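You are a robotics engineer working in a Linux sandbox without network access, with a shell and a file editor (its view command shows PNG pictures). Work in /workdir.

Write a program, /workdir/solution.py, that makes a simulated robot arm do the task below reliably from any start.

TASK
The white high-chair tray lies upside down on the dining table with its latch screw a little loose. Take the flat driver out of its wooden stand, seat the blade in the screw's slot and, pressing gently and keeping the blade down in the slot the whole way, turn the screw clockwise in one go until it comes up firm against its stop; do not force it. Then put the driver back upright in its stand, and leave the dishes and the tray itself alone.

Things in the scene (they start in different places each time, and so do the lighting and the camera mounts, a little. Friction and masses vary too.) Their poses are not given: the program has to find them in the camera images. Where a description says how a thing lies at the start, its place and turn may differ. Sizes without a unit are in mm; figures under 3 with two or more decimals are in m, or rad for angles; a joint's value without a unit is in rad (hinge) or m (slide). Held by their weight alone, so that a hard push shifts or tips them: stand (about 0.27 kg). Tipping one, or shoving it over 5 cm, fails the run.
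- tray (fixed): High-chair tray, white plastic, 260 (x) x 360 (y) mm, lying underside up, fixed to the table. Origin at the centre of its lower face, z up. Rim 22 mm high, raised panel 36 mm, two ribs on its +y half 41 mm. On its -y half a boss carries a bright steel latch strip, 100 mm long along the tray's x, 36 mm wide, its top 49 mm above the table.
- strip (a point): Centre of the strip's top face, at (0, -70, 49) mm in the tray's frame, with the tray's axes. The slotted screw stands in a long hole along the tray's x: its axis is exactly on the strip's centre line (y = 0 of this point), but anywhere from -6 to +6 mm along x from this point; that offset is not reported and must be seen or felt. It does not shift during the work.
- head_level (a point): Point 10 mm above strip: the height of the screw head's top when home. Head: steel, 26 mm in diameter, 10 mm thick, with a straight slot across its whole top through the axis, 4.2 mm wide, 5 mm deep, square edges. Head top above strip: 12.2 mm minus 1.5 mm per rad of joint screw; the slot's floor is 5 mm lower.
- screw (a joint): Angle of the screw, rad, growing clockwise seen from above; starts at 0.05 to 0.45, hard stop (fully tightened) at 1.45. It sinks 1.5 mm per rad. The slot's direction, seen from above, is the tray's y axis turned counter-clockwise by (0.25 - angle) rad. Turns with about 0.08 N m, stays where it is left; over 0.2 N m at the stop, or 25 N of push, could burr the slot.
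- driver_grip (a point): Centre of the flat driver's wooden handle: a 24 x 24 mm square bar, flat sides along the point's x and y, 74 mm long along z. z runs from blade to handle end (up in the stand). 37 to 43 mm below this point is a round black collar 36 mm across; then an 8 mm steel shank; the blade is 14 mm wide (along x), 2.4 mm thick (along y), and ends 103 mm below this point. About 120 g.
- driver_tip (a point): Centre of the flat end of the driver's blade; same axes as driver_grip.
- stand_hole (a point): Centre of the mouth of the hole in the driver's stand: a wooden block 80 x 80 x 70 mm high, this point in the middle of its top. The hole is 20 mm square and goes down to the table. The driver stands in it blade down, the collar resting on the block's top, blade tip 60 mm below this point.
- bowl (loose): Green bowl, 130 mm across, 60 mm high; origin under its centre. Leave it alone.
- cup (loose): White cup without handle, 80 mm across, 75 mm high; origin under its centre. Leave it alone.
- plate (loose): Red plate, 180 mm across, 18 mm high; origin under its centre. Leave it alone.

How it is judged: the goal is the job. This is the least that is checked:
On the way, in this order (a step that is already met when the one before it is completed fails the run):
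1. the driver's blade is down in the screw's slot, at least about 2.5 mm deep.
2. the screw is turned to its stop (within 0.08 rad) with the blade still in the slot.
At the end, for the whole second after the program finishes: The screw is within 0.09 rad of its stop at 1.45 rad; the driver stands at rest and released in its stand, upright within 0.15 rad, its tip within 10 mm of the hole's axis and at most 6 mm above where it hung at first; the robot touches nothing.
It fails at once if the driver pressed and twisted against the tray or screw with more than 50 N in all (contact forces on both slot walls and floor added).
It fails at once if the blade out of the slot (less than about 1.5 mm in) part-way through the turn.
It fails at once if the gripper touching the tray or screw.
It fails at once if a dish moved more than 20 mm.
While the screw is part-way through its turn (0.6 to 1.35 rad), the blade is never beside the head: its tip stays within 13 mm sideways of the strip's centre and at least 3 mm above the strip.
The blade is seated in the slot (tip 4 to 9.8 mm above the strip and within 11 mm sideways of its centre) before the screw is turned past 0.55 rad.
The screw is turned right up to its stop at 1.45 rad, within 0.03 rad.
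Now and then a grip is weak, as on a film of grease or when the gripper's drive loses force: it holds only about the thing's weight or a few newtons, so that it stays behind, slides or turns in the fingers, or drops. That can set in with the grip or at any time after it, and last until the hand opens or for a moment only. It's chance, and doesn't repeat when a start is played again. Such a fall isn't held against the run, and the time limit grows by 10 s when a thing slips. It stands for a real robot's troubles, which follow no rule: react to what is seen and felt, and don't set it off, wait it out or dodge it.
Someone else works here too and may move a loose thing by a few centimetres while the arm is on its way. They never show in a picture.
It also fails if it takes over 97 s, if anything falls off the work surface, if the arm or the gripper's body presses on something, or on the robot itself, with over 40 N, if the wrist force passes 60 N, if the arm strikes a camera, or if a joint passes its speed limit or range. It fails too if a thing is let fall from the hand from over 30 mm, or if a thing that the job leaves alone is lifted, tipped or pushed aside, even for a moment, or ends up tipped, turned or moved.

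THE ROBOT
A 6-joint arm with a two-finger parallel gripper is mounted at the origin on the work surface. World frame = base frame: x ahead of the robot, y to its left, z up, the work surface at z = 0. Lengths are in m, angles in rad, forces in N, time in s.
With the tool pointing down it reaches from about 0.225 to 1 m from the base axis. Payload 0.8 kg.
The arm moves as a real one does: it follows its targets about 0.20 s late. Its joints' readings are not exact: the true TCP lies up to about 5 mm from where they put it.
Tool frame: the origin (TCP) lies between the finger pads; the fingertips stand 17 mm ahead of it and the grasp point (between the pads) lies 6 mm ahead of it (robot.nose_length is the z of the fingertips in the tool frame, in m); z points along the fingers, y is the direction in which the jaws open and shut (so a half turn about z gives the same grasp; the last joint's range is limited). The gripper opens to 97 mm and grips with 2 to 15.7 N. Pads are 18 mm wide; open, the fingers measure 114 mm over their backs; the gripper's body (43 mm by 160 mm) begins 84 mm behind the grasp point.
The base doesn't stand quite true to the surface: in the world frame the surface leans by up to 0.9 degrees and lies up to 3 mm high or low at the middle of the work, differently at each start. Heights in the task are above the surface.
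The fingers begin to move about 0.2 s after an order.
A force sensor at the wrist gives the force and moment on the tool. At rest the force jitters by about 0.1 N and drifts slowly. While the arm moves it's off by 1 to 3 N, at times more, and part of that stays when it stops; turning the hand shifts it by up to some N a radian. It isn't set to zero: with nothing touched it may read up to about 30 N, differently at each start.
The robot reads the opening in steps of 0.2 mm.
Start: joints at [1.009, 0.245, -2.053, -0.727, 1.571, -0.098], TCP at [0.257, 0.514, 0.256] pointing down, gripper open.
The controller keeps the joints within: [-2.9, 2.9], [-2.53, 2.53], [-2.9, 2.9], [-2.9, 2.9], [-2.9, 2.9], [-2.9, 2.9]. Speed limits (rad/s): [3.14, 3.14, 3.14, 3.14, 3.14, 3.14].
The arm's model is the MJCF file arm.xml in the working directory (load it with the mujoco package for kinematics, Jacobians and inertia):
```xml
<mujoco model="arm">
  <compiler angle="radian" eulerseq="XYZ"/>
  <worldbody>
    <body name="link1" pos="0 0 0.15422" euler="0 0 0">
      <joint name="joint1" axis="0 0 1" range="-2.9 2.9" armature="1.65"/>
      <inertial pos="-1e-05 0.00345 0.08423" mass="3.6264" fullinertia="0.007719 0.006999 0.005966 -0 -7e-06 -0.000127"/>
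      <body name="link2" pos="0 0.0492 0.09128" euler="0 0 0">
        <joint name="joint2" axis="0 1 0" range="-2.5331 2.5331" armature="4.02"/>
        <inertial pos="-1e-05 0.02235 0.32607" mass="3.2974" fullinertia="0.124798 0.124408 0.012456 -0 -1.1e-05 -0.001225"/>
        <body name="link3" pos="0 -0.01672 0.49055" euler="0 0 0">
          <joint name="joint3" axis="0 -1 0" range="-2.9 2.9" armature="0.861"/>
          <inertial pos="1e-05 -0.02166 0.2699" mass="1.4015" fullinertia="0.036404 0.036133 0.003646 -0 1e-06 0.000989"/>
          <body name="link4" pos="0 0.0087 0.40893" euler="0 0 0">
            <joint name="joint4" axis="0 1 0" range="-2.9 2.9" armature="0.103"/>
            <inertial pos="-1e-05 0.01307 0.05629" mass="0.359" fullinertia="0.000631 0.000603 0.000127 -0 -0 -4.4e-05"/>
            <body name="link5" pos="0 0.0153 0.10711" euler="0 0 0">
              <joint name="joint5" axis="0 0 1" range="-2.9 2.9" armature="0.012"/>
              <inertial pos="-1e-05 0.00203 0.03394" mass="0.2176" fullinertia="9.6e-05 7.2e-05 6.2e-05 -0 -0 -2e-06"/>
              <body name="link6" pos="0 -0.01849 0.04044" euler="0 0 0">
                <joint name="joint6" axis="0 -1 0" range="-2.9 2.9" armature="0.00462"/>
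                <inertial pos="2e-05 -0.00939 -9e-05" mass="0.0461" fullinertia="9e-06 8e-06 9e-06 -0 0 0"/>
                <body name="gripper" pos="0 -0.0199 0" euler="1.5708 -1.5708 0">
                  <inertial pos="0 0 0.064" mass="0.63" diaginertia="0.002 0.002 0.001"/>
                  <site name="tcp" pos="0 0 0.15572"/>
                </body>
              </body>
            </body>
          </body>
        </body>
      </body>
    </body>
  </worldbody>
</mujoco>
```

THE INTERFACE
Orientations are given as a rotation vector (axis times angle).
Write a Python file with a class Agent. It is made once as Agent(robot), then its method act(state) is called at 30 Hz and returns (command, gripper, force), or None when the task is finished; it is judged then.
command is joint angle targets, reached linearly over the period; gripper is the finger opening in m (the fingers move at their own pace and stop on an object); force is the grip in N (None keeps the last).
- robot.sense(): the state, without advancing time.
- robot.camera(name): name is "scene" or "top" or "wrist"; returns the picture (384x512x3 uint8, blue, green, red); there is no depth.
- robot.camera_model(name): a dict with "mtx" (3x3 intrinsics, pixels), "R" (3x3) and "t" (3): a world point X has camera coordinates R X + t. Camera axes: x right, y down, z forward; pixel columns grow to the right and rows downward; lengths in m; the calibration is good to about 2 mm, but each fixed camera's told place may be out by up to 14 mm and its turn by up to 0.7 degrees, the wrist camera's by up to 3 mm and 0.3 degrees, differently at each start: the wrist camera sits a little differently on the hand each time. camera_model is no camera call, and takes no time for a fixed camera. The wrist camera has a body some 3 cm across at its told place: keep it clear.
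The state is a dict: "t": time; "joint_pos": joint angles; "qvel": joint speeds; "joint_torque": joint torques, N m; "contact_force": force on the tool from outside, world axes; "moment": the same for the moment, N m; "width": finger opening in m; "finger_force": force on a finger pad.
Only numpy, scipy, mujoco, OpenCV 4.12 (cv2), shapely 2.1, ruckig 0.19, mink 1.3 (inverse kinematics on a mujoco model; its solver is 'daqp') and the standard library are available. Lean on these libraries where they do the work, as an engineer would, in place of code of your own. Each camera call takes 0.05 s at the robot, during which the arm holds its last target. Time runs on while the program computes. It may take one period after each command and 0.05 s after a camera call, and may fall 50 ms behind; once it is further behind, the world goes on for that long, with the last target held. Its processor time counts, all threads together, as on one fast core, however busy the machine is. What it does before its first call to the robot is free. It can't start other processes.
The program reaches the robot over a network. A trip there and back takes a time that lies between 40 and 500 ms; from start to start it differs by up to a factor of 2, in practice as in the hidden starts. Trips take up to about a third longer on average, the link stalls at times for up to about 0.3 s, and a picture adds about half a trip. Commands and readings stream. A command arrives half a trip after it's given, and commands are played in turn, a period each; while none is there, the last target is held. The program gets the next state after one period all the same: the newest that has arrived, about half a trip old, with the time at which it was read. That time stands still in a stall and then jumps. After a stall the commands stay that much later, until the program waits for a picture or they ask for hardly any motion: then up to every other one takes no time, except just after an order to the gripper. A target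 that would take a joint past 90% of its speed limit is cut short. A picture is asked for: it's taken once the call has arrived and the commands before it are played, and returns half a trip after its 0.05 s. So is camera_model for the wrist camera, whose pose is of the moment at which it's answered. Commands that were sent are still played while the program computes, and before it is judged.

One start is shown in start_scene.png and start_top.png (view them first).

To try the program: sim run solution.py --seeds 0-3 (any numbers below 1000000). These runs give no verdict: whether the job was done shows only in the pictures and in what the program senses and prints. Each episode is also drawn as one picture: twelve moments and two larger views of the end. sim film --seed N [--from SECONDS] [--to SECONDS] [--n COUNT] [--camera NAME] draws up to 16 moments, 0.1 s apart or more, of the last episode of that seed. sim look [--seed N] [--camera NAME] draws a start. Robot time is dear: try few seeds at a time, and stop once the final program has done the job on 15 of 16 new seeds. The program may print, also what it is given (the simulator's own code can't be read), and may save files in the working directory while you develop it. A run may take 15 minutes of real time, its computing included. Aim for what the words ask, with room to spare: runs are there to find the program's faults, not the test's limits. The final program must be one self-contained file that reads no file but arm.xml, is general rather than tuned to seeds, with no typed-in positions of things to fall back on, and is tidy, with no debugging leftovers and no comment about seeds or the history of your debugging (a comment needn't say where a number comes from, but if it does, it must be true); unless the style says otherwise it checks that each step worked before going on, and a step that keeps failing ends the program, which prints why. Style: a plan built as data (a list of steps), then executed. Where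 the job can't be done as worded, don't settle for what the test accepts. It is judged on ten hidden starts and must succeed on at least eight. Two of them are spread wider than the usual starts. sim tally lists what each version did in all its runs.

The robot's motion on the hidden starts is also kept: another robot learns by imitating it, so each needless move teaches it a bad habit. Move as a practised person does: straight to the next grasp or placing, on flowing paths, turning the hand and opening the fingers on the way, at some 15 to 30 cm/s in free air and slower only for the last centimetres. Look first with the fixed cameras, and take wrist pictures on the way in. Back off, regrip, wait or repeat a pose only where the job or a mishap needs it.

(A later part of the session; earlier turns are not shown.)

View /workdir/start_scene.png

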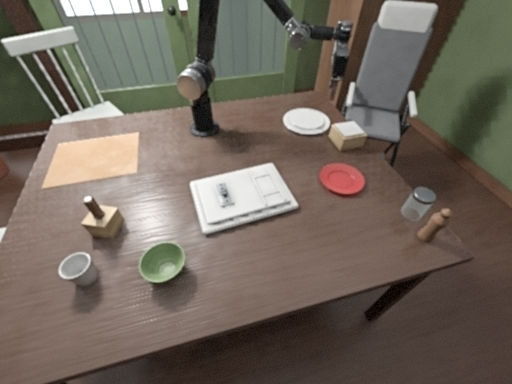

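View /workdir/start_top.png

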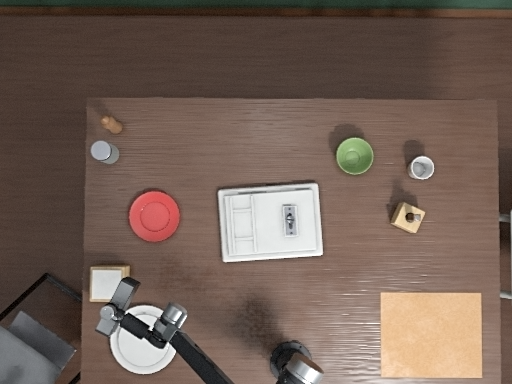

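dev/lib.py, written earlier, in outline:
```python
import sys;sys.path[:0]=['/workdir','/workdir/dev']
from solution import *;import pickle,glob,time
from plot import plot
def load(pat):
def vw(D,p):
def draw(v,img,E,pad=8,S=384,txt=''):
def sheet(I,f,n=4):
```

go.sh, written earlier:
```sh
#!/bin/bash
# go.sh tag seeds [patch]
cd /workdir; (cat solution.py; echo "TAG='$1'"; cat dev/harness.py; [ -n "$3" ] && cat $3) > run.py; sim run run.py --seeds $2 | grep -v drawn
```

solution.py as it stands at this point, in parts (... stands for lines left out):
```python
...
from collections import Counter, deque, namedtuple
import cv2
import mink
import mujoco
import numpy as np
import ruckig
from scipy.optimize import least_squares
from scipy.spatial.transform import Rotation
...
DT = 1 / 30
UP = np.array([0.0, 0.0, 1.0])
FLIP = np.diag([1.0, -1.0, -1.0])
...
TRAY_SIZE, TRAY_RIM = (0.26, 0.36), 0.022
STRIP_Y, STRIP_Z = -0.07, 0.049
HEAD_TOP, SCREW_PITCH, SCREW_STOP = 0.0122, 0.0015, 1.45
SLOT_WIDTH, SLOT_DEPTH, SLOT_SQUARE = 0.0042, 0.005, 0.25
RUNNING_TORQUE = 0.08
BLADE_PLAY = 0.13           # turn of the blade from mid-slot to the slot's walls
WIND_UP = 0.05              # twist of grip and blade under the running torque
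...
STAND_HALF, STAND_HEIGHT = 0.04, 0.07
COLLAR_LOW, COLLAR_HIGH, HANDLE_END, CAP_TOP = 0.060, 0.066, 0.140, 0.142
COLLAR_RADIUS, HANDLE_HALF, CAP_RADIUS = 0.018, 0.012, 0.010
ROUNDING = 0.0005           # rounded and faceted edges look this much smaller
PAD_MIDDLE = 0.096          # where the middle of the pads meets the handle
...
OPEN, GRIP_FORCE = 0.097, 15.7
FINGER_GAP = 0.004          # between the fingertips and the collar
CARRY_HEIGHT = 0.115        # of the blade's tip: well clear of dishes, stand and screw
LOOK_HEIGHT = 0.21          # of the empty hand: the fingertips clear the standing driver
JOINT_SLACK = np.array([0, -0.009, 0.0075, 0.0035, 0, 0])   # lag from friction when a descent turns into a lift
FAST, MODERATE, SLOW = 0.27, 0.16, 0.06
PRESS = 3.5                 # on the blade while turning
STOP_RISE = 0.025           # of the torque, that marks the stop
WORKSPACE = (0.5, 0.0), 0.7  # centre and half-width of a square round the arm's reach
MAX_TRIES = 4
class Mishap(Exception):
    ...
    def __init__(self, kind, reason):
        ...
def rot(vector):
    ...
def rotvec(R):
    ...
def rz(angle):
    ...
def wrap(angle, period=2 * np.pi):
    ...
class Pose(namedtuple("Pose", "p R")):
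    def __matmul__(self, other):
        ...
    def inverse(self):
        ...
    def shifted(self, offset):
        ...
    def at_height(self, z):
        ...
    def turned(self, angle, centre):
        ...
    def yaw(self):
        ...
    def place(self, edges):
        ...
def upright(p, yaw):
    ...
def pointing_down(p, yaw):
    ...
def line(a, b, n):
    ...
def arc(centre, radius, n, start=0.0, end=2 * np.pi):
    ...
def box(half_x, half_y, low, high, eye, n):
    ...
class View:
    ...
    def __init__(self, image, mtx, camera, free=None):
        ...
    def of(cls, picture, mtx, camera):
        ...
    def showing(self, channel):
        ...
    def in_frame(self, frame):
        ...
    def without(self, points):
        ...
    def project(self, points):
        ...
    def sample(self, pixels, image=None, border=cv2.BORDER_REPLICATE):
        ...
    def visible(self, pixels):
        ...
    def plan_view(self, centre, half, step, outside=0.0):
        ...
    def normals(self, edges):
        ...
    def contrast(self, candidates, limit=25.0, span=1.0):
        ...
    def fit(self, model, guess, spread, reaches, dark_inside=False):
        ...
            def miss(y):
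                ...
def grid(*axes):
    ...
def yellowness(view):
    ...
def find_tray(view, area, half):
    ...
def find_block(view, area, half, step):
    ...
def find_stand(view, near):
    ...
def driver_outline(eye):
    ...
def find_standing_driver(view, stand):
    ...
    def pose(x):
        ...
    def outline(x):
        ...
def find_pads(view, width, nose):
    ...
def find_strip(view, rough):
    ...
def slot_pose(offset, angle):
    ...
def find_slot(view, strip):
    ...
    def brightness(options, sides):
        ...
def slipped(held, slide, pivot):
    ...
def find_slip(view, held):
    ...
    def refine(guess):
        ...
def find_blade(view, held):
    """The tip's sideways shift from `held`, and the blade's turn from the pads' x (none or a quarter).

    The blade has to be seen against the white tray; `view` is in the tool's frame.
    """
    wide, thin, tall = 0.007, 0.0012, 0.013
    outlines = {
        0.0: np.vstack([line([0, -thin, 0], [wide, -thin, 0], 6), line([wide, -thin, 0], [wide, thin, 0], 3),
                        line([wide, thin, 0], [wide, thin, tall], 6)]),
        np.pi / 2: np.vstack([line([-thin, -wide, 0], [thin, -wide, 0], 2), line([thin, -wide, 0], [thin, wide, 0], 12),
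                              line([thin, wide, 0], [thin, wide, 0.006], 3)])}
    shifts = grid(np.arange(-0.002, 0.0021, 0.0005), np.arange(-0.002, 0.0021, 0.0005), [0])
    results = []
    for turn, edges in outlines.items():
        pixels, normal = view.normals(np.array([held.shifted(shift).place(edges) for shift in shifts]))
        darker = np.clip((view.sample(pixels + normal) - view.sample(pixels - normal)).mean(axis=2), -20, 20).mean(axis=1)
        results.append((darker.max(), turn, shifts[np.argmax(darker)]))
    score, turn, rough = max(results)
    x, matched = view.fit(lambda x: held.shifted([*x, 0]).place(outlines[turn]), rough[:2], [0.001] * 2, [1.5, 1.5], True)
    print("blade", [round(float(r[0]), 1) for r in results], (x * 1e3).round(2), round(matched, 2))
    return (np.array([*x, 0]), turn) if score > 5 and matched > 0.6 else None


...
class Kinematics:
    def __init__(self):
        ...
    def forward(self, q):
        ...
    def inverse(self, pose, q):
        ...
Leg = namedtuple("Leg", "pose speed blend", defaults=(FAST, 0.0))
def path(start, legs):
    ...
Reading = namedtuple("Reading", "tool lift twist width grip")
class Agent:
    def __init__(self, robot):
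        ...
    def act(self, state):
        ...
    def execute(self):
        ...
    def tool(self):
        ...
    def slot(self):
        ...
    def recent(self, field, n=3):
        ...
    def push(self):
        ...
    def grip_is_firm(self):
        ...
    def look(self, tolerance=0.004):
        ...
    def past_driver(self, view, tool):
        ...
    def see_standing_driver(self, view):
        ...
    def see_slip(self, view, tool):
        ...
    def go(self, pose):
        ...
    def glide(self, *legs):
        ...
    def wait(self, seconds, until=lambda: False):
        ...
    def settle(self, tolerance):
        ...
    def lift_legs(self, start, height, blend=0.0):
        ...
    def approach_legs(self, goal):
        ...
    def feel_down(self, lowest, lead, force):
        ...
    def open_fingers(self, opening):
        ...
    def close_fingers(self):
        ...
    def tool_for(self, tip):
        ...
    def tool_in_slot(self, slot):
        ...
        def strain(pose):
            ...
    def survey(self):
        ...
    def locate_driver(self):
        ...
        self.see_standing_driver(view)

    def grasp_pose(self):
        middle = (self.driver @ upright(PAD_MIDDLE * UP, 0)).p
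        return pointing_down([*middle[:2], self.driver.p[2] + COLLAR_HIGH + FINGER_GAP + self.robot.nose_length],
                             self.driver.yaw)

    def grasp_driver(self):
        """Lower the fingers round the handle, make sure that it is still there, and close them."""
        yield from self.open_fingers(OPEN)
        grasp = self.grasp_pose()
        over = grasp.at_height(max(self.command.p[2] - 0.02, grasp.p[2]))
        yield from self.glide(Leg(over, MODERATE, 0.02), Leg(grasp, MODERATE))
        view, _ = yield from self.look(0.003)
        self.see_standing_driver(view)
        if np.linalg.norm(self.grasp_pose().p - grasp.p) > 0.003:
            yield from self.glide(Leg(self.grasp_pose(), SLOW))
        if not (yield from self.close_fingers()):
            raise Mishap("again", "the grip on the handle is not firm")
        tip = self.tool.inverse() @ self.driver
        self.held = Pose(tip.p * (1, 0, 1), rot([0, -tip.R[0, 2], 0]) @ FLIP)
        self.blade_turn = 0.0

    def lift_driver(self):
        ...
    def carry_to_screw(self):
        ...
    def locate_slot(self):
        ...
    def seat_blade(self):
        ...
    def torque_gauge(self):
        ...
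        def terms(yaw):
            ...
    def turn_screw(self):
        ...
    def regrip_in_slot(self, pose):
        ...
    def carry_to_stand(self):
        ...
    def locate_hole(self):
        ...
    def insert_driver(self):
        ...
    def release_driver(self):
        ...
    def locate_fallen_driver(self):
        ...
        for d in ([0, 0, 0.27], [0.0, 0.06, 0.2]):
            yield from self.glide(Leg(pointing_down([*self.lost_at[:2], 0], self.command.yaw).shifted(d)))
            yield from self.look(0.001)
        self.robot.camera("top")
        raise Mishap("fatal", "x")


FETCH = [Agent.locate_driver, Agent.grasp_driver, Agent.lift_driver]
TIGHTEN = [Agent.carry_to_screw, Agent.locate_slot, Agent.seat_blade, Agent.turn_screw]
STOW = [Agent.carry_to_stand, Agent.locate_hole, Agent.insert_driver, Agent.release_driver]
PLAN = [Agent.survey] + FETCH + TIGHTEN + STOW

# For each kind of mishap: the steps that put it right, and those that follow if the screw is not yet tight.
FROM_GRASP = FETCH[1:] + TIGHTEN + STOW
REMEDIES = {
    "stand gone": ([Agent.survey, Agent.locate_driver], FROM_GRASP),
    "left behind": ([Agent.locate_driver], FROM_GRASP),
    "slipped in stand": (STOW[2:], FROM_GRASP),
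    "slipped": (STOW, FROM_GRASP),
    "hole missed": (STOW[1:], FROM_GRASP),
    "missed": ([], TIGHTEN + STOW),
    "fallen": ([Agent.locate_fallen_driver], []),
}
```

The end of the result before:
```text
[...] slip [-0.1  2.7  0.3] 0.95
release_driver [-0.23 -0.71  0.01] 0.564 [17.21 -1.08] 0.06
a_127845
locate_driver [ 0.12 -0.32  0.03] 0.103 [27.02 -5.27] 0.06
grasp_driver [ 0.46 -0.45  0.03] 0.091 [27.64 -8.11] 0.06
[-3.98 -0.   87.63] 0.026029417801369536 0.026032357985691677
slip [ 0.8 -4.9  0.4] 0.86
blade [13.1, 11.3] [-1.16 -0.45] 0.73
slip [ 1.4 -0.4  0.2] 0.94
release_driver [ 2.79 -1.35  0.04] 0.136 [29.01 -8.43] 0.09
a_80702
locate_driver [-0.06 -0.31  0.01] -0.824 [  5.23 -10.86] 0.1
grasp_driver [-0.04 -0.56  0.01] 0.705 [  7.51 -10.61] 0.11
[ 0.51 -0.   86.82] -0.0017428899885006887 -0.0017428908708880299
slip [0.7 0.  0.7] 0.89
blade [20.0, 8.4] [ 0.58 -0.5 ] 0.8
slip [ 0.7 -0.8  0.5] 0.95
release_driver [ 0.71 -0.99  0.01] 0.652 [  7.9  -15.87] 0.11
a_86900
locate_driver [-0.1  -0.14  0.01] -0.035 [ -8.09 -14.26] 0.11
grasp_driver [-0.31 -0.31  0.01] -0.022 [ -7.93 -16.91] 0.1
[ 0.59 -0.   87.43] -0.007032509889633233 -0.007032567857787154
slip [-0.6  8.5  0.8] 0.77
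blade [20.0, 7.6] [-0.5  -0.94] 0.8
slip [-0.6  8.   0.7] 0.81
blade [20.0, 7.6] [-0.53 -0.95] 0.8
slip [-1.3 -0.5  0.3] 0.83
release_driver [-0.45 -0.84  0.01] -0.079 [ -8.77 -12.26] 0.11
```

```bash
cd /workdir; python - <<'E'
s=open('/workdir/solution.py').read()
s=s.replace("if score > 5 and matched > 0.6 else None","if score > min(results)[0] + 3 and matched > 0.6 else None")
open('/workdir/solution.py','w').write(s)
E
cat > dev/drop.py <<'E'
_A2=Agent
class Agent(_A2):
    _n=0;_d=0
    def act(s,st):
        out=_A2.act(s,st)
        if out is None: return None
        if s._step()==DROP_STEP and not s._d:
            s._n+=1
            k=int(abs(s._models['top']['t'][0]*1e6))%len(DROP_AT)
            if s._n>=DROP_AT[k]: s._d=1
        if 0<s._d<12: s._d+=1;return out[0],.032,out[2]
        return out
E
(cat dev/drop.py; echo "DROP_STEP='carry_to_screw';DROP_AT=[10,18,26,34,42]") > dev/p1.py
dev/go.sh b 5-8; dev/go.sh d 9-13 dev/p1.py
```

```text
seed 5: ran (31.03 s, 0.18 s of it while the program computed)
  peaks (forces smoothed over 0.04 s; joint_speed as a share of its limit): {'wrist_N': 12.95, 'joint_speed': 0.29}
  printed:
    pads [ 0.0022  0.001  -0.0021]
    stand [ 0.3681 -0.3537  0.0604] 0.217 driver [ 0.3676 -0.3527  0.0004] 0.727 [ 0.0067 -0.0184]
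    stand [ 0.3685 -0.3544  0.0603] 0.213 driver [ 0.368  -0.3543  0.0003] 0.691 [ 0.0074 -0.0139]
    slip [-0.5  2.8  0.7] 0.75
    slip [-0.4  1.2  0.5] 0.83
    blade [20.0, 11.0] [ 0.27 -0.45] 0.8
    strip [0.5416 0.0358 0.043 ] -0.125 screw [-0.0053  0.2018]
    second (array([-0.597 , -0.0649, -0.8801]), np.float64(-0.001))
    depth 5.02 16.425
    stop 0.012 0.094 20.725
    slip [-1.   5.   1.2] 0.8
    hole [ 0.3686 -0.3546  0.0601] 0.213
    stand [ 0.3688 -0.3551  0.0612] 0.212 driver [ 0.3687 -0.3548  0.0012] 0.66 [ 0.0063 -0.0149]
    The screw is tight and the driver is back in its stand.
    /workdir/data/b_101378.pkl
seed 6: ran (33.25 s, 0.27 s of it while the program computed)
  peaks (forces smoothed over 0.04 s; joint_speed as a share of its limit): {'wrist_N': 8.56, 'joint_speed': 0.24}
  printed:
    pads [-0.0018  0.0011 -0.0046]
    stand [ 0.4729 -0.3451  0.0732] -0.054 driver [ 0.472  -0.344   0.0132] 0.451 [ 0.021  -0.0193]
    stand [ 0.4769 -0.3452  0.0726] -0.055 driver [ 0.4719 -0.3446  0.0127] 0.409 [ 0.0226 -0.0123]
    slip [-0.5  1.1  0.4] 0.8
    slip [-0.1  3.8  0.5] 0.78
    blade [20.0, 7.9] [-0.11 -0.78] 1.0
    strip [0.5846 0.0378 0.0512] -0.072 screw [0.0061 0.3019]
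    second (array([-0.4664, -0.1254, -0.1242]), np.float64(0.003))
    depth 5.26 17.825
    stop 0.029 0.08 22.4917
    slip [-0.1 -4.5  1. ] 0.81
    hole [ 0.4728 -0.3455  0.073 ] -0.057
    stand [ 0.4728 -0.3453  0.0736] -0.056 driver [ 0.4733 -0.345   0.0136] 0.393 [ 0.0208 -0.013 ]
    The screw is tight and the driver is back in its stand.
    /workdir/data/b_65304.pkl
seed 7: ran (34.08 s, 0.19 s of it while the program computed)
  peaks (forces smoothed over 0.04 s; joint_speed as a share of its limit): {'wrist_N': 11.3, 'joint_speed': 0.26}
  printed:
    pads None
    stand [ 0.3862 -0.3926  0.0637] -0.505 driver [ 0.3861 -0.3916  0.0037] -0.561 [ 0.0037 -0.0225]
    stand [ 0.3868 -0.3923  0.0633] -0.503 driver [ 0.3863 -0.3906  0.0034] -0.571 [ 0.0051 -0.0318]
    slip [-0.3 -0.7  0.1] 0.8
    slip [-0.2 -0.2  0.3] 0.8
    blade [20.0, 12.5] [-1.7  -1.98] 0.73
    strip [0.6408 0.0158 0.0471] -0.159 screw [-0.0026  0.3996]
    second (array([-0.7738, -0.2376, -0.4699]), np.float64(-0.002))
    depth 4.08 18.8917
    stop 0.024 0.071 23.1833
    slip [  2.  -31.7   0.5] 0.72
    hole [ 0.3852 -0.3936  0.063 ] -0.504
    stand [ 0.3853 -0.3936  0.064 ] -0.505 driver [ 0.3842 -0.3933  0.004 ] -0.617 [ 0.0015 -0.0234]
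    The screw is tight and the driver is back in its stand.
    /workdir/data/b_87746.pkl
seed 8: ran (34.73 s, 0.13 s of it while the program computed)
  peaks (forces smoothed over 0.04 s; joint_speed as a share of its limit): {'wrist_N': 11.03, 'joint_speed': 0.3}
  printed:
    pads [-0.0014 -0.0007 -0.0043]
    stand [ 0.4251 -0.409   0.0702] -0.343 driver [ 0.425  -0.4088  0.0102] -0.633 [ 0.0108 -0.0027]
    stand [ 0.4253 -0.4079  0.0699] -0.343 driver [ 0.4249 -0.4076  0.0099] -0.749 [ 0.0119 -0.0051]
    slip [-0.1  5.5 -0.1] 0.89
    slip [0.1 6.9 0.1] 0.91
    blade [20.0, 8.4] [-0.18  0.32] 1.0
    strip [0.4994 0.0672 0.0469] 0.174 screw [0.0044 0.1939]
    second (array([-0.7195, -0.1133, -0.6746]), np.float64(-0.001))
    depth 4.56 19.3583
    stop 0.025 0.078 23.9917
    slip [ 0.4  3.3 -0.3] 0.95
    hole [ 0.4253 -0.4076  0.0694] -0.332
    stand [ 0.4249 -0.4077  0.0707] -0.347 driver [ 0.4255 -0.4081  0.0107] -0.779 [ 0.0097 -0.0034]
    The screw is tight and the driver is back in its stand.
    /workdir/data/b_59953.pkl
4 run
seed 9: ran (15.21 s, 0.2 s of it while the program computed)
  peaks (forces smoothed over 0.04 s; joint_speed as a share of its limit): {'wrist_N': 6.71, 'joint_speed': 0.34}
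  printed:
    pads [-0.0012  0.0013 -0.0033]
    stand [ 0.5602 -0.2723  0.0702] 0.196 driver [ 0.5597 -0.2724  0.0102] 0.545 [0.0143 0.0029]
    stand [ 0.5598 -0.2723  0.0701] 0.195 driver [ 0.5591 -0.2726  0.0101] 0.52 [0.0191 0.0012]
    slip [ 0.  -1.   0.6] 0.94
    10.3 s, carry_to_screw: the driver has left the fingers
    13.5 s, locate_fallen_driver: x
    Giving up: locate_fallen_driver cannot be done.
    /workdir/data/d_113940.pkl
seed 10: ran (16.37 s, 0.17 s of it while the program computed)
  peaks (forces smoothed over 0.04 s; joint_speed as a share of its limit): {'wrist_N': 7.87, 'joint_speed': 0.23}
  printed:
    pads [-0.0028 -0.0017 -0.0022]
    stand [ 0.4598 -0.3582  0.0666] -0.098 driver [ 0.4594 -0.3578  0.0066] 0.156 [ 0.0165 -0.0139]
    stand [ 0.4669 -0.3593  0.067 ] -0.096 driver [ 0.4595 -0.3578  0.007 ] 0.109 [ 0.0126 -0.0154]
    slip [-0.2  1.   0.4] 0.84
    10.9 s, carry_to_screw: the driver has left the fingers
    14.4 s, locate_fallen_driver: x
    Giving up: locate_fallen_driver cannot be done.
    /workdir/data/d_77005.pkl
seed 11: ran (15.58 s, 0.12 s of it while the program computed)
  peaks (forces smoothed over 0.04 s; joint_speed as a share of its limit): {'wrist_N': 7.75, 'joint_speed': 0.27}
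  printed:
    pads [-0.0034  0.0011 -0.0014]
    stand [ 0.4013 -0.4456  0.0654] 0.23 driver [ 0.4012 -0.4454  0.0054] -0.001 [-0.0005 -0.0005]
    stand [ 0.4013 -0.4447  0.0653] 0.227 driver [ 0.4007 -0.4447  0.0053] 0.001 [ 0.0035 -0.0014]
    slip [-0.6  2.2  0. ] 0.91
    10.6 s, carry_to_screw: the driver has left the fingers
    13.8 s, locate_fallen_driver: x
    Giving up: locate_fallen_driver cannot be done.
    /workdir/data/d_109226.pkl
seed 12: ran (15.65 s, 0.27 s of it while the program computed)
  peaks (forces smoothed over 0.04 s; joint_speed as a share of its limit): {'wrist_N': 7.3, 'joint_speed': 0.2}
  printed:
    pads [-0.0005 -0.0003 -0.0041]
    stand [ 0.5532 -0.2799  0.0738] 0.173 driver [ 0.5528 -0.2798  0.0138] -0.117 [ 0.0024 -0.0023]
    stand [ 0.5533 -0.2801  0.0736] 0.168 driver [ 0.5528 -0.2799  0.0136] -0.089 [ 0.003  -0.0058]
    slip [-0.6  5.1  0.6] 0.81
    10.5 s, carry_to_screw: the driver has left the fingers
    13.8 s, locate_fallen_driver: x
    Giving up: locate_fallen_driver cannot be done.
    /workdir/data/d_98211.pkl
seed 13: ran (15.57 s, 0.26 s of it while the program computed)
  peaks (forces smoothed over 0.04 s; joint_speed as a share of its limit): {'wrist_N': 2.33, 'joint_speed': 0.21}
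  printed:
    pads [-0.0012  0.0017 -0.0041]
    stand [ 0.5226 -0.3056  0.0686] 0.517 driver [ 0.5216 -0.3057  0.0086] 0.453 [ 0.017  -0.0047]
    stand [ 0.5242 -0.3045  0.0687] 0.513 driver [ 0.5211 -0.3055  0.0087] 0.453 [ 0.0188 -0.008 ]
    slip [-1.1 -4.2  0.4] 0.88
    10.5 s, locate_slot: the driver has left the fingers
    13.7 s, locate_fallen_driver: x
    Giving up: locate_fallen_driver cannot be done.
    /workdir/data/d_113817.pkl
5 run
```

```bash
cd /workdir; cat > dev/b6.py <<'E'
from lib import *
I=[]
for n,D in load('d_'):
    I+=[cv2.putText(p['img'].copy(),n,(5,15),0,.5,(0,255,255)) for p in D['pics'] if p['name']=='locate_fallen_driver']
sheet(I,'m.png',3)
I=[]
for n,D in list(load('b_65'))+list(load('d_77')):
    p=[p for p in D['pics'] if p['name']=='grasp_driver'][0];v,tool=vw(D,p);st=find_stand(v,p['stand'][0]);I.append(draw(v,p['img'],st.place(box(.04,.04,-.07,0,v.in_frame(st).camera.p,16)),S=512))
for n,D in load('b_87'): I.append(cv2.resize(D['pics'][1]['img'],(512,512)))
sheet(I,'m1.png',3)
cv2.imwrite('m2.png',np.vstack([traces(D,7,34,80) for n,D in load('b_')]))
E
python dev/b6.py
```

View /workdir/m.png

View /workdir/m1.png

View /workdir/m2.png

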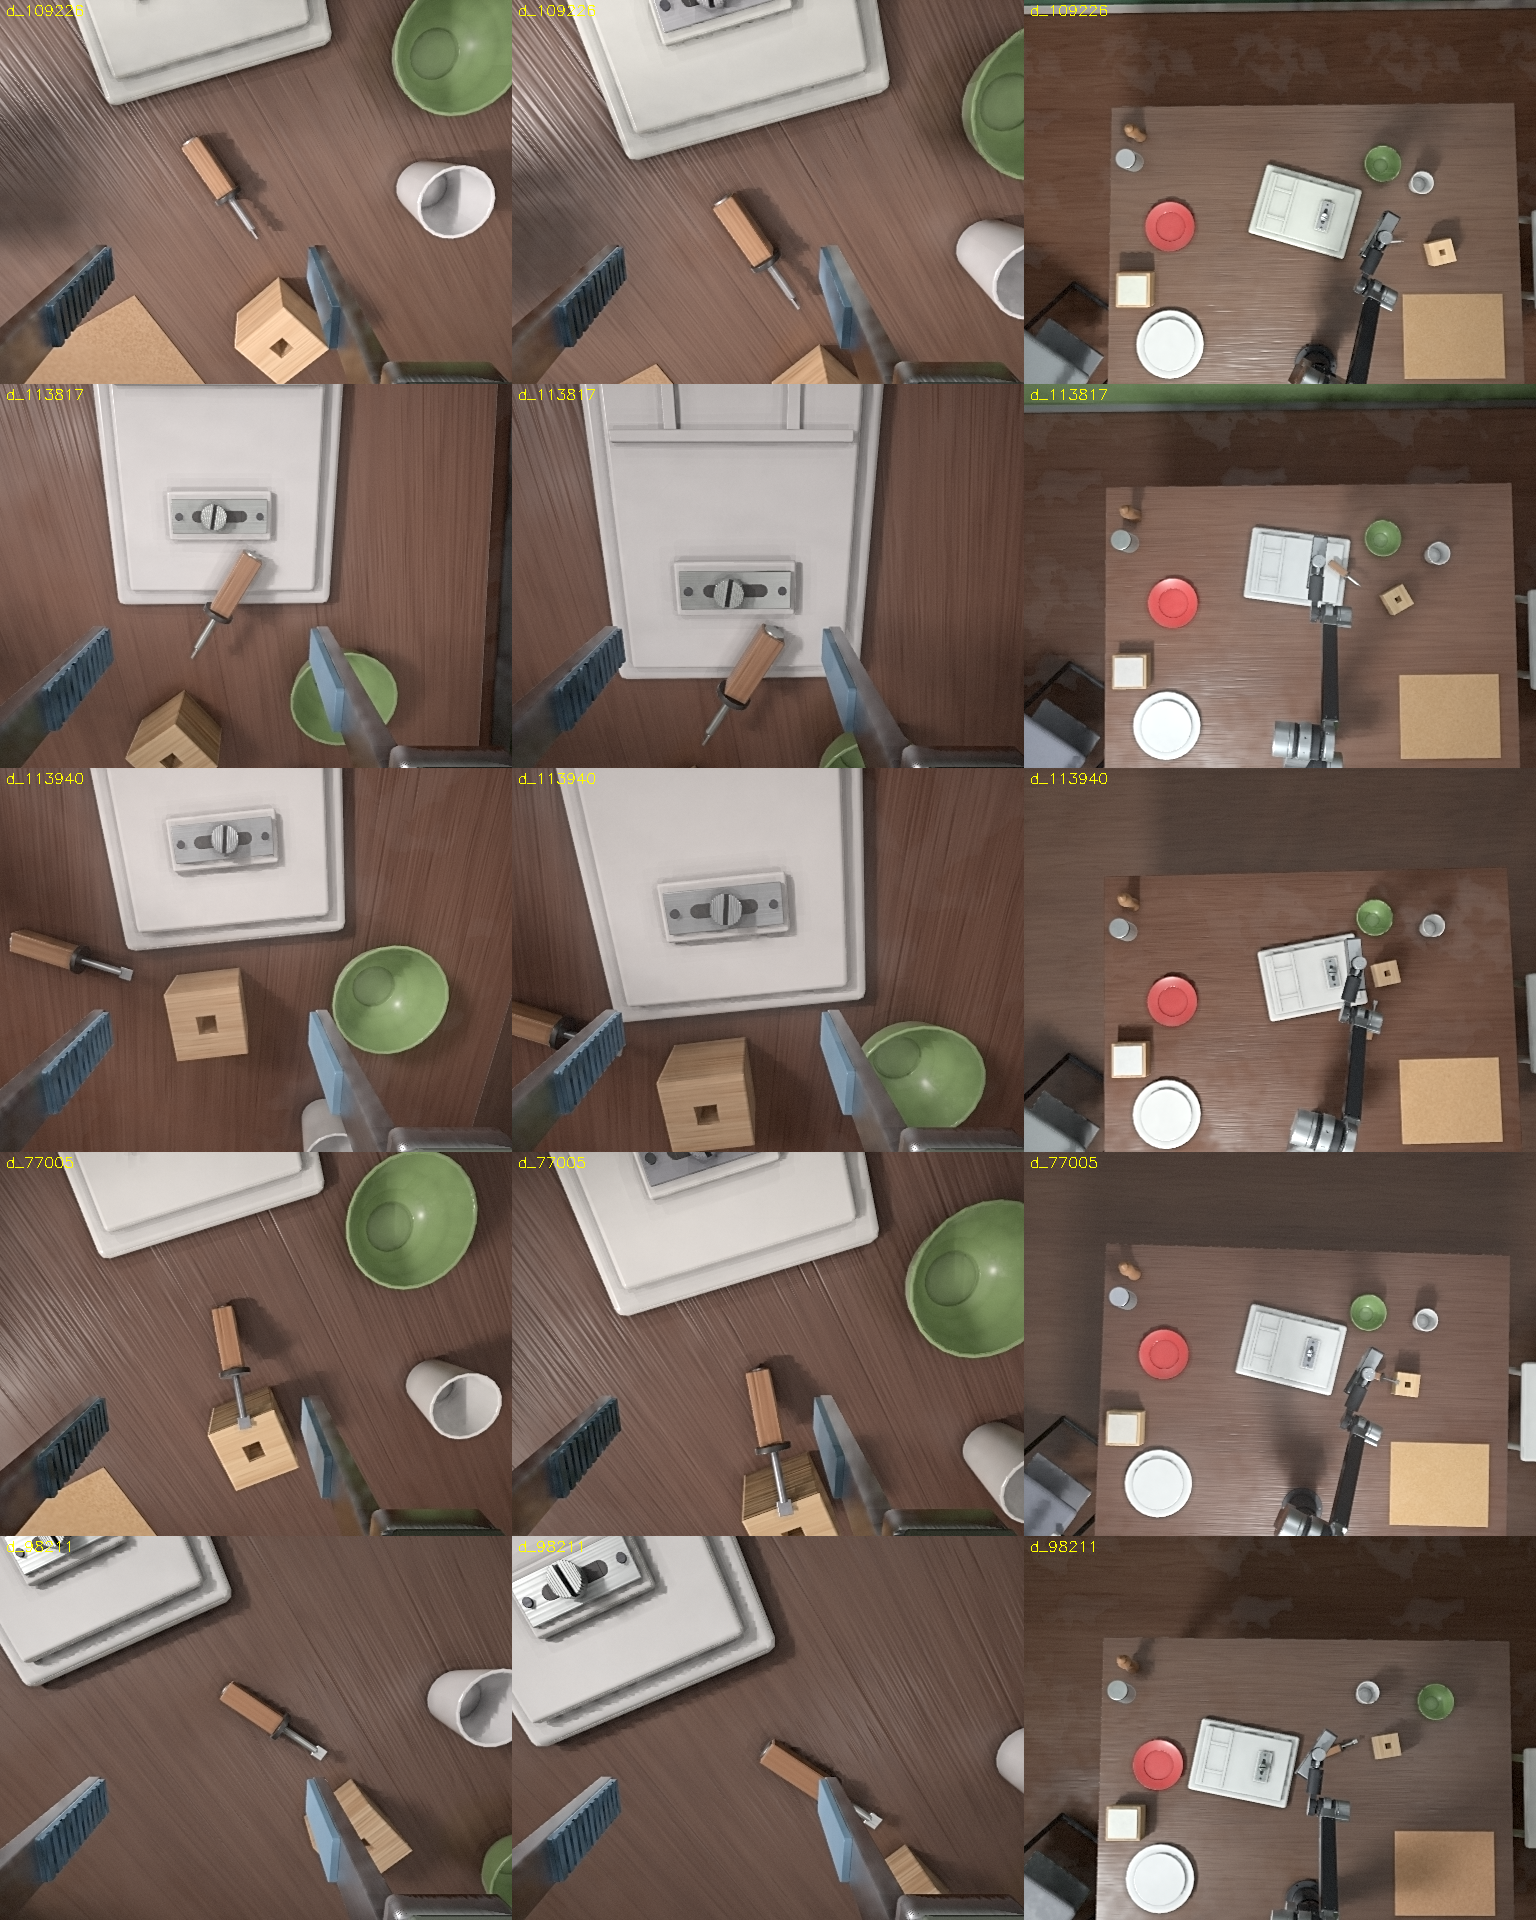

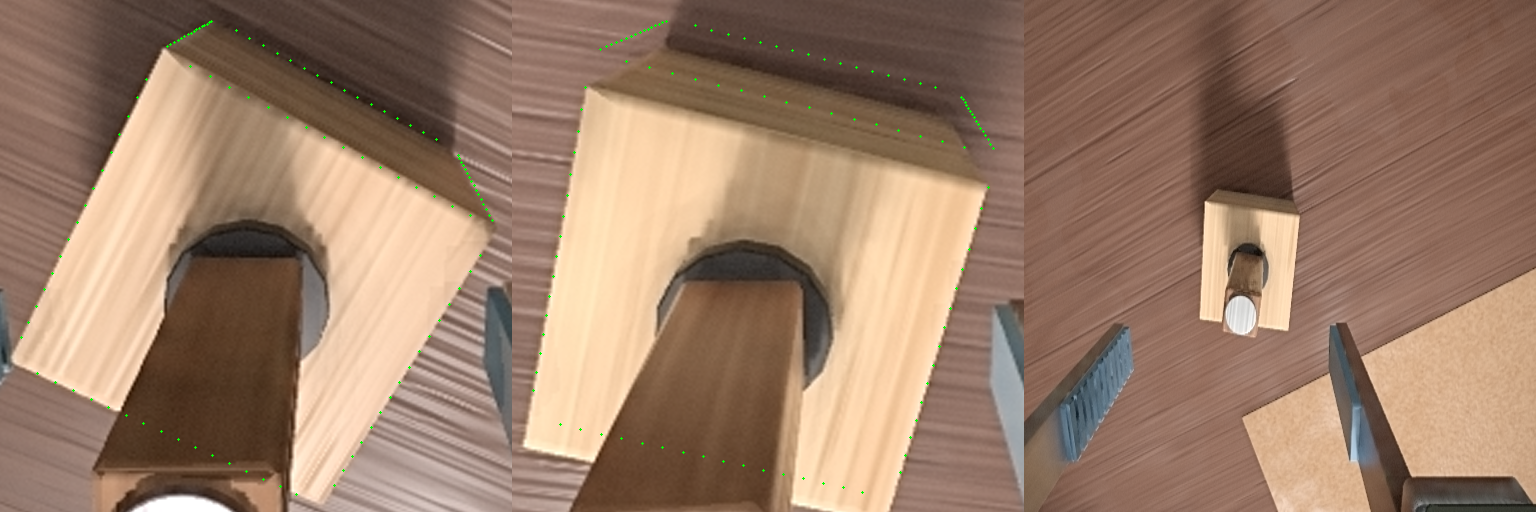

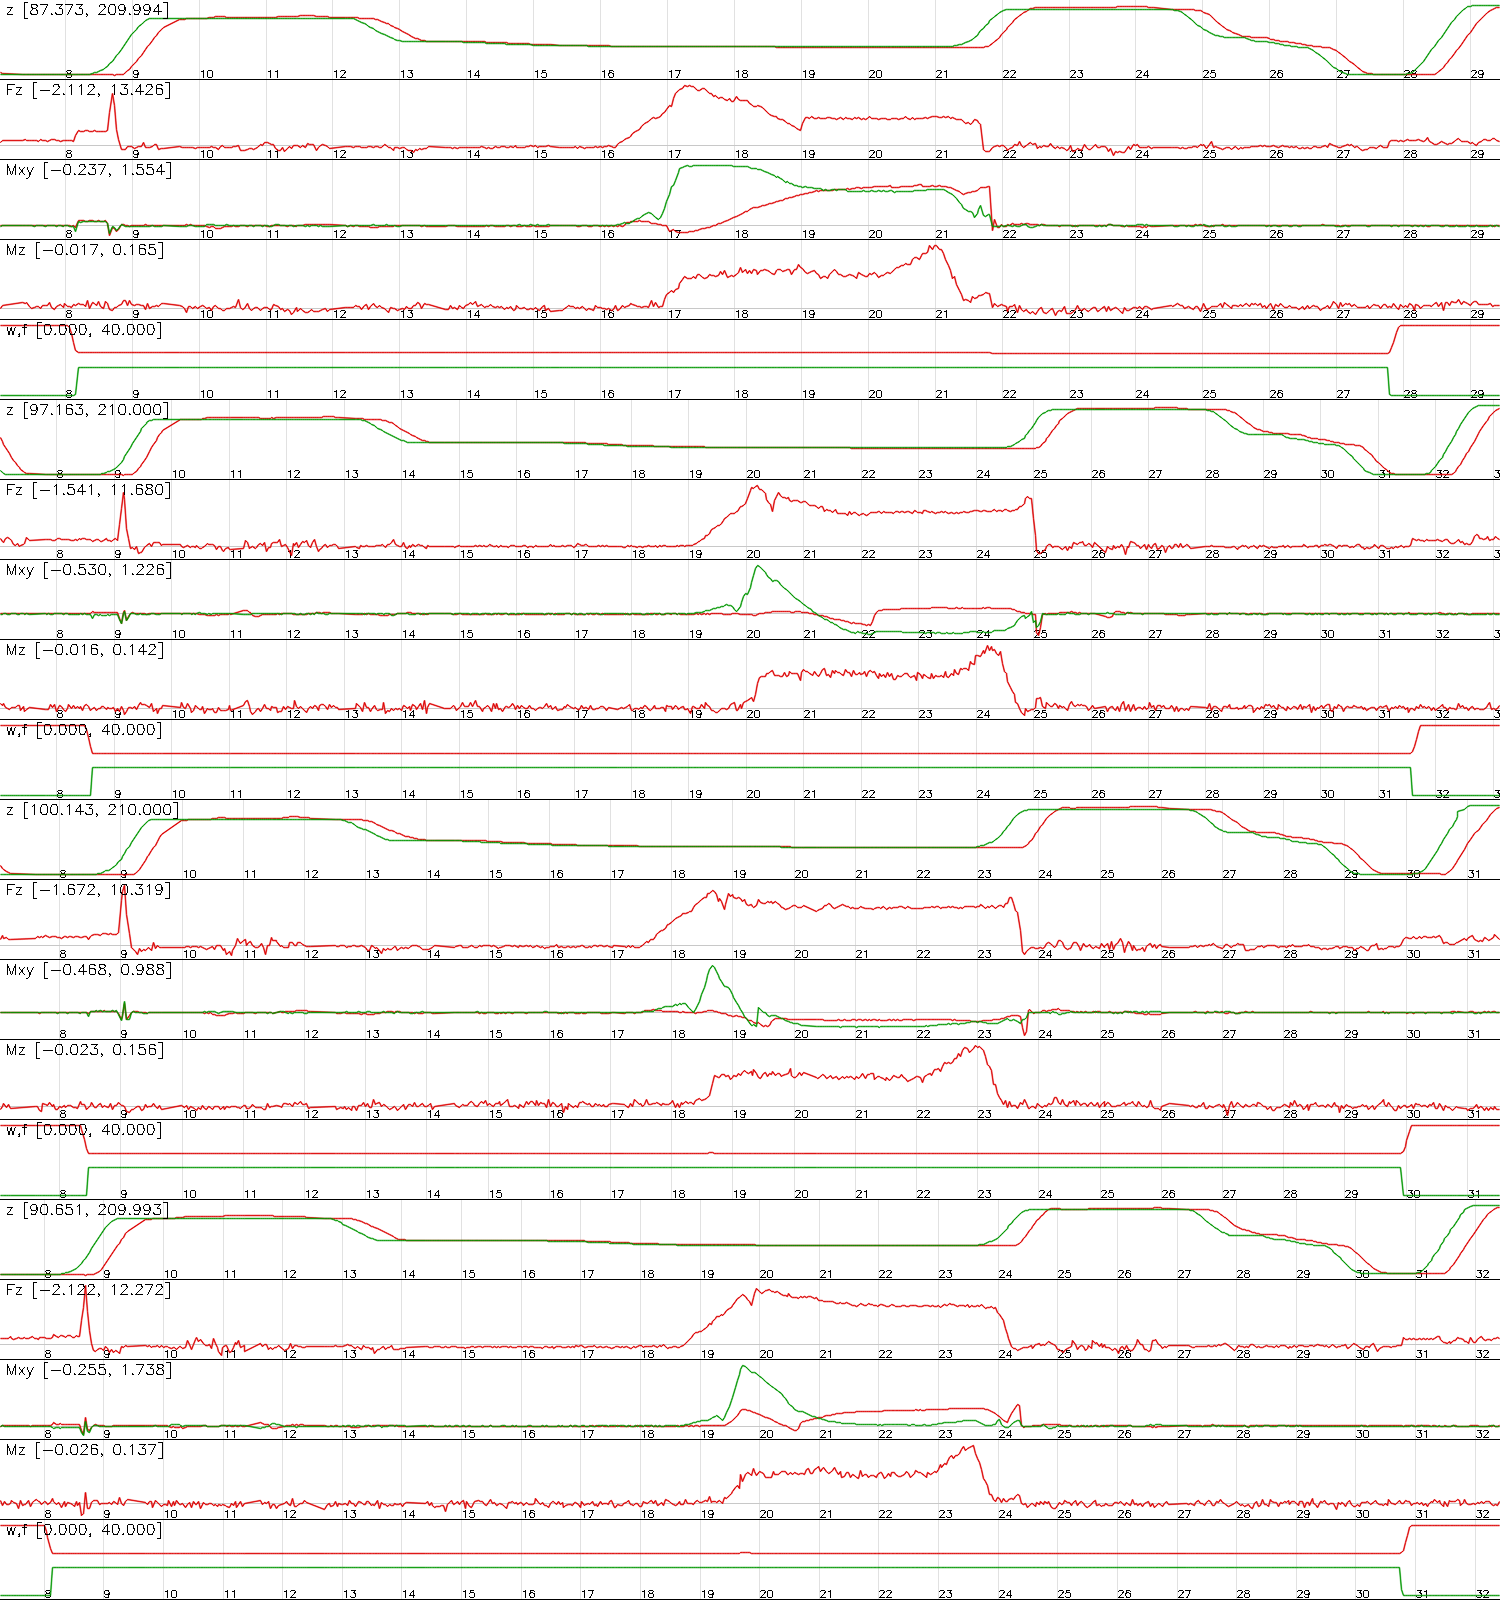

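```bash
cd /workdir; cat > dev/b7.py <<'E'
from lib import *
I=[]
for n,D in list(load('a_'))+list(load('b_'))+list(load('d_')):
    out=[]
    for p in D['pics'][1:3]:
        m=D['models']['wrist'];M=Pose(*D['pics'][1]['mount']);v=View.of(p['img'],m['mtx'],M);w=p['st']['width'];nose=.017
        bl = v.showing(np.clip(v.image[..., 0] - v.image[..., 2], -15, 25))
        edges = np.vstack([part for y in (-w / 2-.0006, w / 2+.0006) for part in (line([-0.009, y, nose - 0.003], [-0.009, y, nose - 0.049], 24),line([-0.008, y, nose-.001], [0.008, y, nose-.001], 12))])
        shifts = grid(*[np.arange(-0.005, 0.0051, 0.001)] * 2, [-0.003,0,.003])
        rough = shifts[np.argmax(bl.contrast([upright(s, 0).place(edges) for s in shifts], 40,1.5))]
        s, q = bl.fit(lambda x: upright(x, 0).place(edges), rough, [0.003] * 3, [5, 3, 2, 1.5]);out+=[s*1e3,round(q,2)]
        if n.startswith('b_87') or n.startswith('b_65'): I+=[draw(v,p['img'],upright(s,0).place(edges[k]),15) for k in(slice(0,36),slice(36,72))]
    print(n,*out)
sheet(I,'m.png')
for n,D in load('b_'):
    L=D['log'];i=[k for k,l in enumerate(L) if l[2]=='turn_screw'][0]
    for k in(i-60,i-15,i,i+10,i+20,i+30,i+60,i+100):
        T=upright([0,0,.087],0);a=K.forward(L[k][0]['joint_pos']);b=K.forward(L[k-12][1]);print(n,k-i,((a@T).p-(b@T).p)*1e3,(L[k][0]['moment']-L[i-60][0]['moment']),(L[k][0]['contact_force']-L[i-60][0]['contact_force']))
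E
python dev/b7.py
```

View /workdir/m.png

```text
a_104781 [-1.81  0.01  1.72] 1.0 [-1.43 -0.07  3.11] 0.65
a_127845 [-3.67 -2.34  0.07] 0.94 [-3.42 -2.12 -0.83] 0.79
a_80702 [-4.55  0.31  0.81] 1.0 [-4.    0.17  0.3 ] 1.0
a_86900 [-2.05  0.05 -1.81] 0.99 [-1.62  0.11 -2.69] 1.0
b_101378 [1.25 0.73 0.8 ] 0.96 [ 1.3   0.75 -0.1 ] 0.83
b_59953 [-2.4  -1.01 -1.49] 0.93 [4.94 5.44 8.75] 0.56
b_65304 [-2.79  0.82 -1.68] 0.82 [-2.44  0.92 -2.91] 0.81
b_87746 [-1.96 -0.46 -1.73] 0.6 [-1.83 -0.45 -1.97] 0.57
d_109226 [-4.47  0.86  1.51] 1.0 [-4.5   0.71  0.91] 0.96
d_113817 [-2.18  1.4  -1.21] 1.0 [-1.49  1.56 -2.46] 0.94
d_113940 [-2.24  1.05 -0.51] 1.0 [-2.03  0.96 -0.53] 1.0
d_77005 [-3.89 -2.01  0.74] 0.99 [-3.68 -1.98  0.4 ] 0.94
d_98211 [-1.51 -0.61 -1.27] 1.0 [-1.05 -0.65 -1.91] 0.99
b_101378 -60 [-0.12  0.47 -0.43] [0. 0. 0.] [0. 0. 0.]
b_101378 -15 [-0.03  0.47 -0.12] [ 0.02 -0.01  0.  ] [-0.37  0.04  0.16]
b_101378 0 [0.37 0.23 0.25] [0.09 0.04 0.  ] [-0.28  0.09  2.05]
b_101378 10 [ 0.72 -0.03  0.66] [0.08 0.31 0.02] [-1.63  0.22  6.28]
b_101378 20 [ 0.57 -0.11  0.57] [-0.1   1.01  0.07] [-3.72 -0.05 10.75]
b_101378 30 [ 0.03 -0.26  0.34] [-0.13  1.47  0.13] [-5.59 -0.23 12.88]
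b_101378 60 [-1.19  0.11 -0.41] [ 0.41  1.26 -0.01] [-3.25  2.28  8.7 ]
b_101378 100 [-1.67  0.89 -0.84] [ 0.77  0.69 -0.37] [-0.15  3.65  6.19]
b_59953 -60 [-0.29 -0.1  -0.21] [0. 0. 0.] [0. 0. 0.]
b_59953 -15 [ 0.06 -0.11 -0.1 ] [-0.   -0.01  0.  ] [-0.1  -0.09  0.27]
b_59953 0 [ 0.67 -0.07  0.42] [-0.    0.09  0.01] [-0.36 -0.11  2.43]
b_59953 10 [ 0.94 -0.06  0.69] [-0.01  0.19  0.  ] [-1.19  0.23  5.85]
b_59953 20 [ 0.74 -0.09  0.64] [-0.01  0.49  0.01] [-2.06 -0.09  9.12]
b_59953 30 [ 0.13 -0.07  0.57] [0.07 1.03 0.05] [-5.08 -0.47  8.95]
b_59953 60 [-1.05  0.22 -0.2 ] [0.1  0.01 0.01] [-4.28  1.54  6.72]
b_59953 100 [-1.76  0.72 -0.57] [ 0.43 -0.3  -0.03] [-3.69  3.93  6.73]
b_65304 -60 [ 0.    0.44 -0.07] [0. 0. 0.] [0. 0. 0.]
b_65304 -15 [-0.03  0.45  0.03] [0.01 0.01 0.  ] [-0.05  0.13 -0.06]
b_65304 0 [ 0.5  -0.15  0.5 ] [ 0.04  0.08 -0.  ] [-0.1   0.17  2.76]
b_65304 10 [ 0.75 -0.16  0.72] [0.   0.17 0.01] [-0.45 -0.27  5.43]
b_65304 20 [ 0.71 -0.13  0.69] [ 0.01  0.37 -0.05] [-1.13  0.22  8.09]
b_65304 30 [ 0.26 -0.07  0.69] [-0.03  0.65 -0.12] [-1.47 -0.04  7.76]
b_65304 60 [-0.46 -0.06  0.01] [-0.19 -0.13 -0.58] [ 3.63 -1.91  6.78]
b_65304 100 [-0.84 -0.14 -0.35] [-0.25 -0.28 -0.84] [ 4.81 -3.69  6.54]
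b_87746 -60 [0.58 0.27 1.51] [0. 0. 0.] [0. 0. 0.]
b_87746 -15 [ 0.26 -0.13  0.22] [ 0.01 -0.01 -0.01] [-0.18  0.22  0.46]
b_87746 0 [ 0.16 -0.13  0.26] [ 0.01  0.09 -0.  ] [-0.42  0.31  2.54]
b_87746 10 [ 0.46 -0.14  0.64] [0.03 0.24 0.  ] [-0.68 -0.01  5.26]
b_87746 20 [0.19 0.02 0.56] [0.18 0.81 0.01] [-3.23  0.72  8.65]
b_87746 30 [-0.62  0.44  0.42] [0.4  1.52 0.01] [-5.09  1.66 10.22]
b_87746 60 [-1.91  1.42 -0.44] [ 0.17  0.24 -0.13] [-1.05 -0.79 10.26]
b_87746 100 [-2.29  1.97 -0.9 ] [ 0.39  0.01 -0.18] [-0.12 -0.53  8.75]
```

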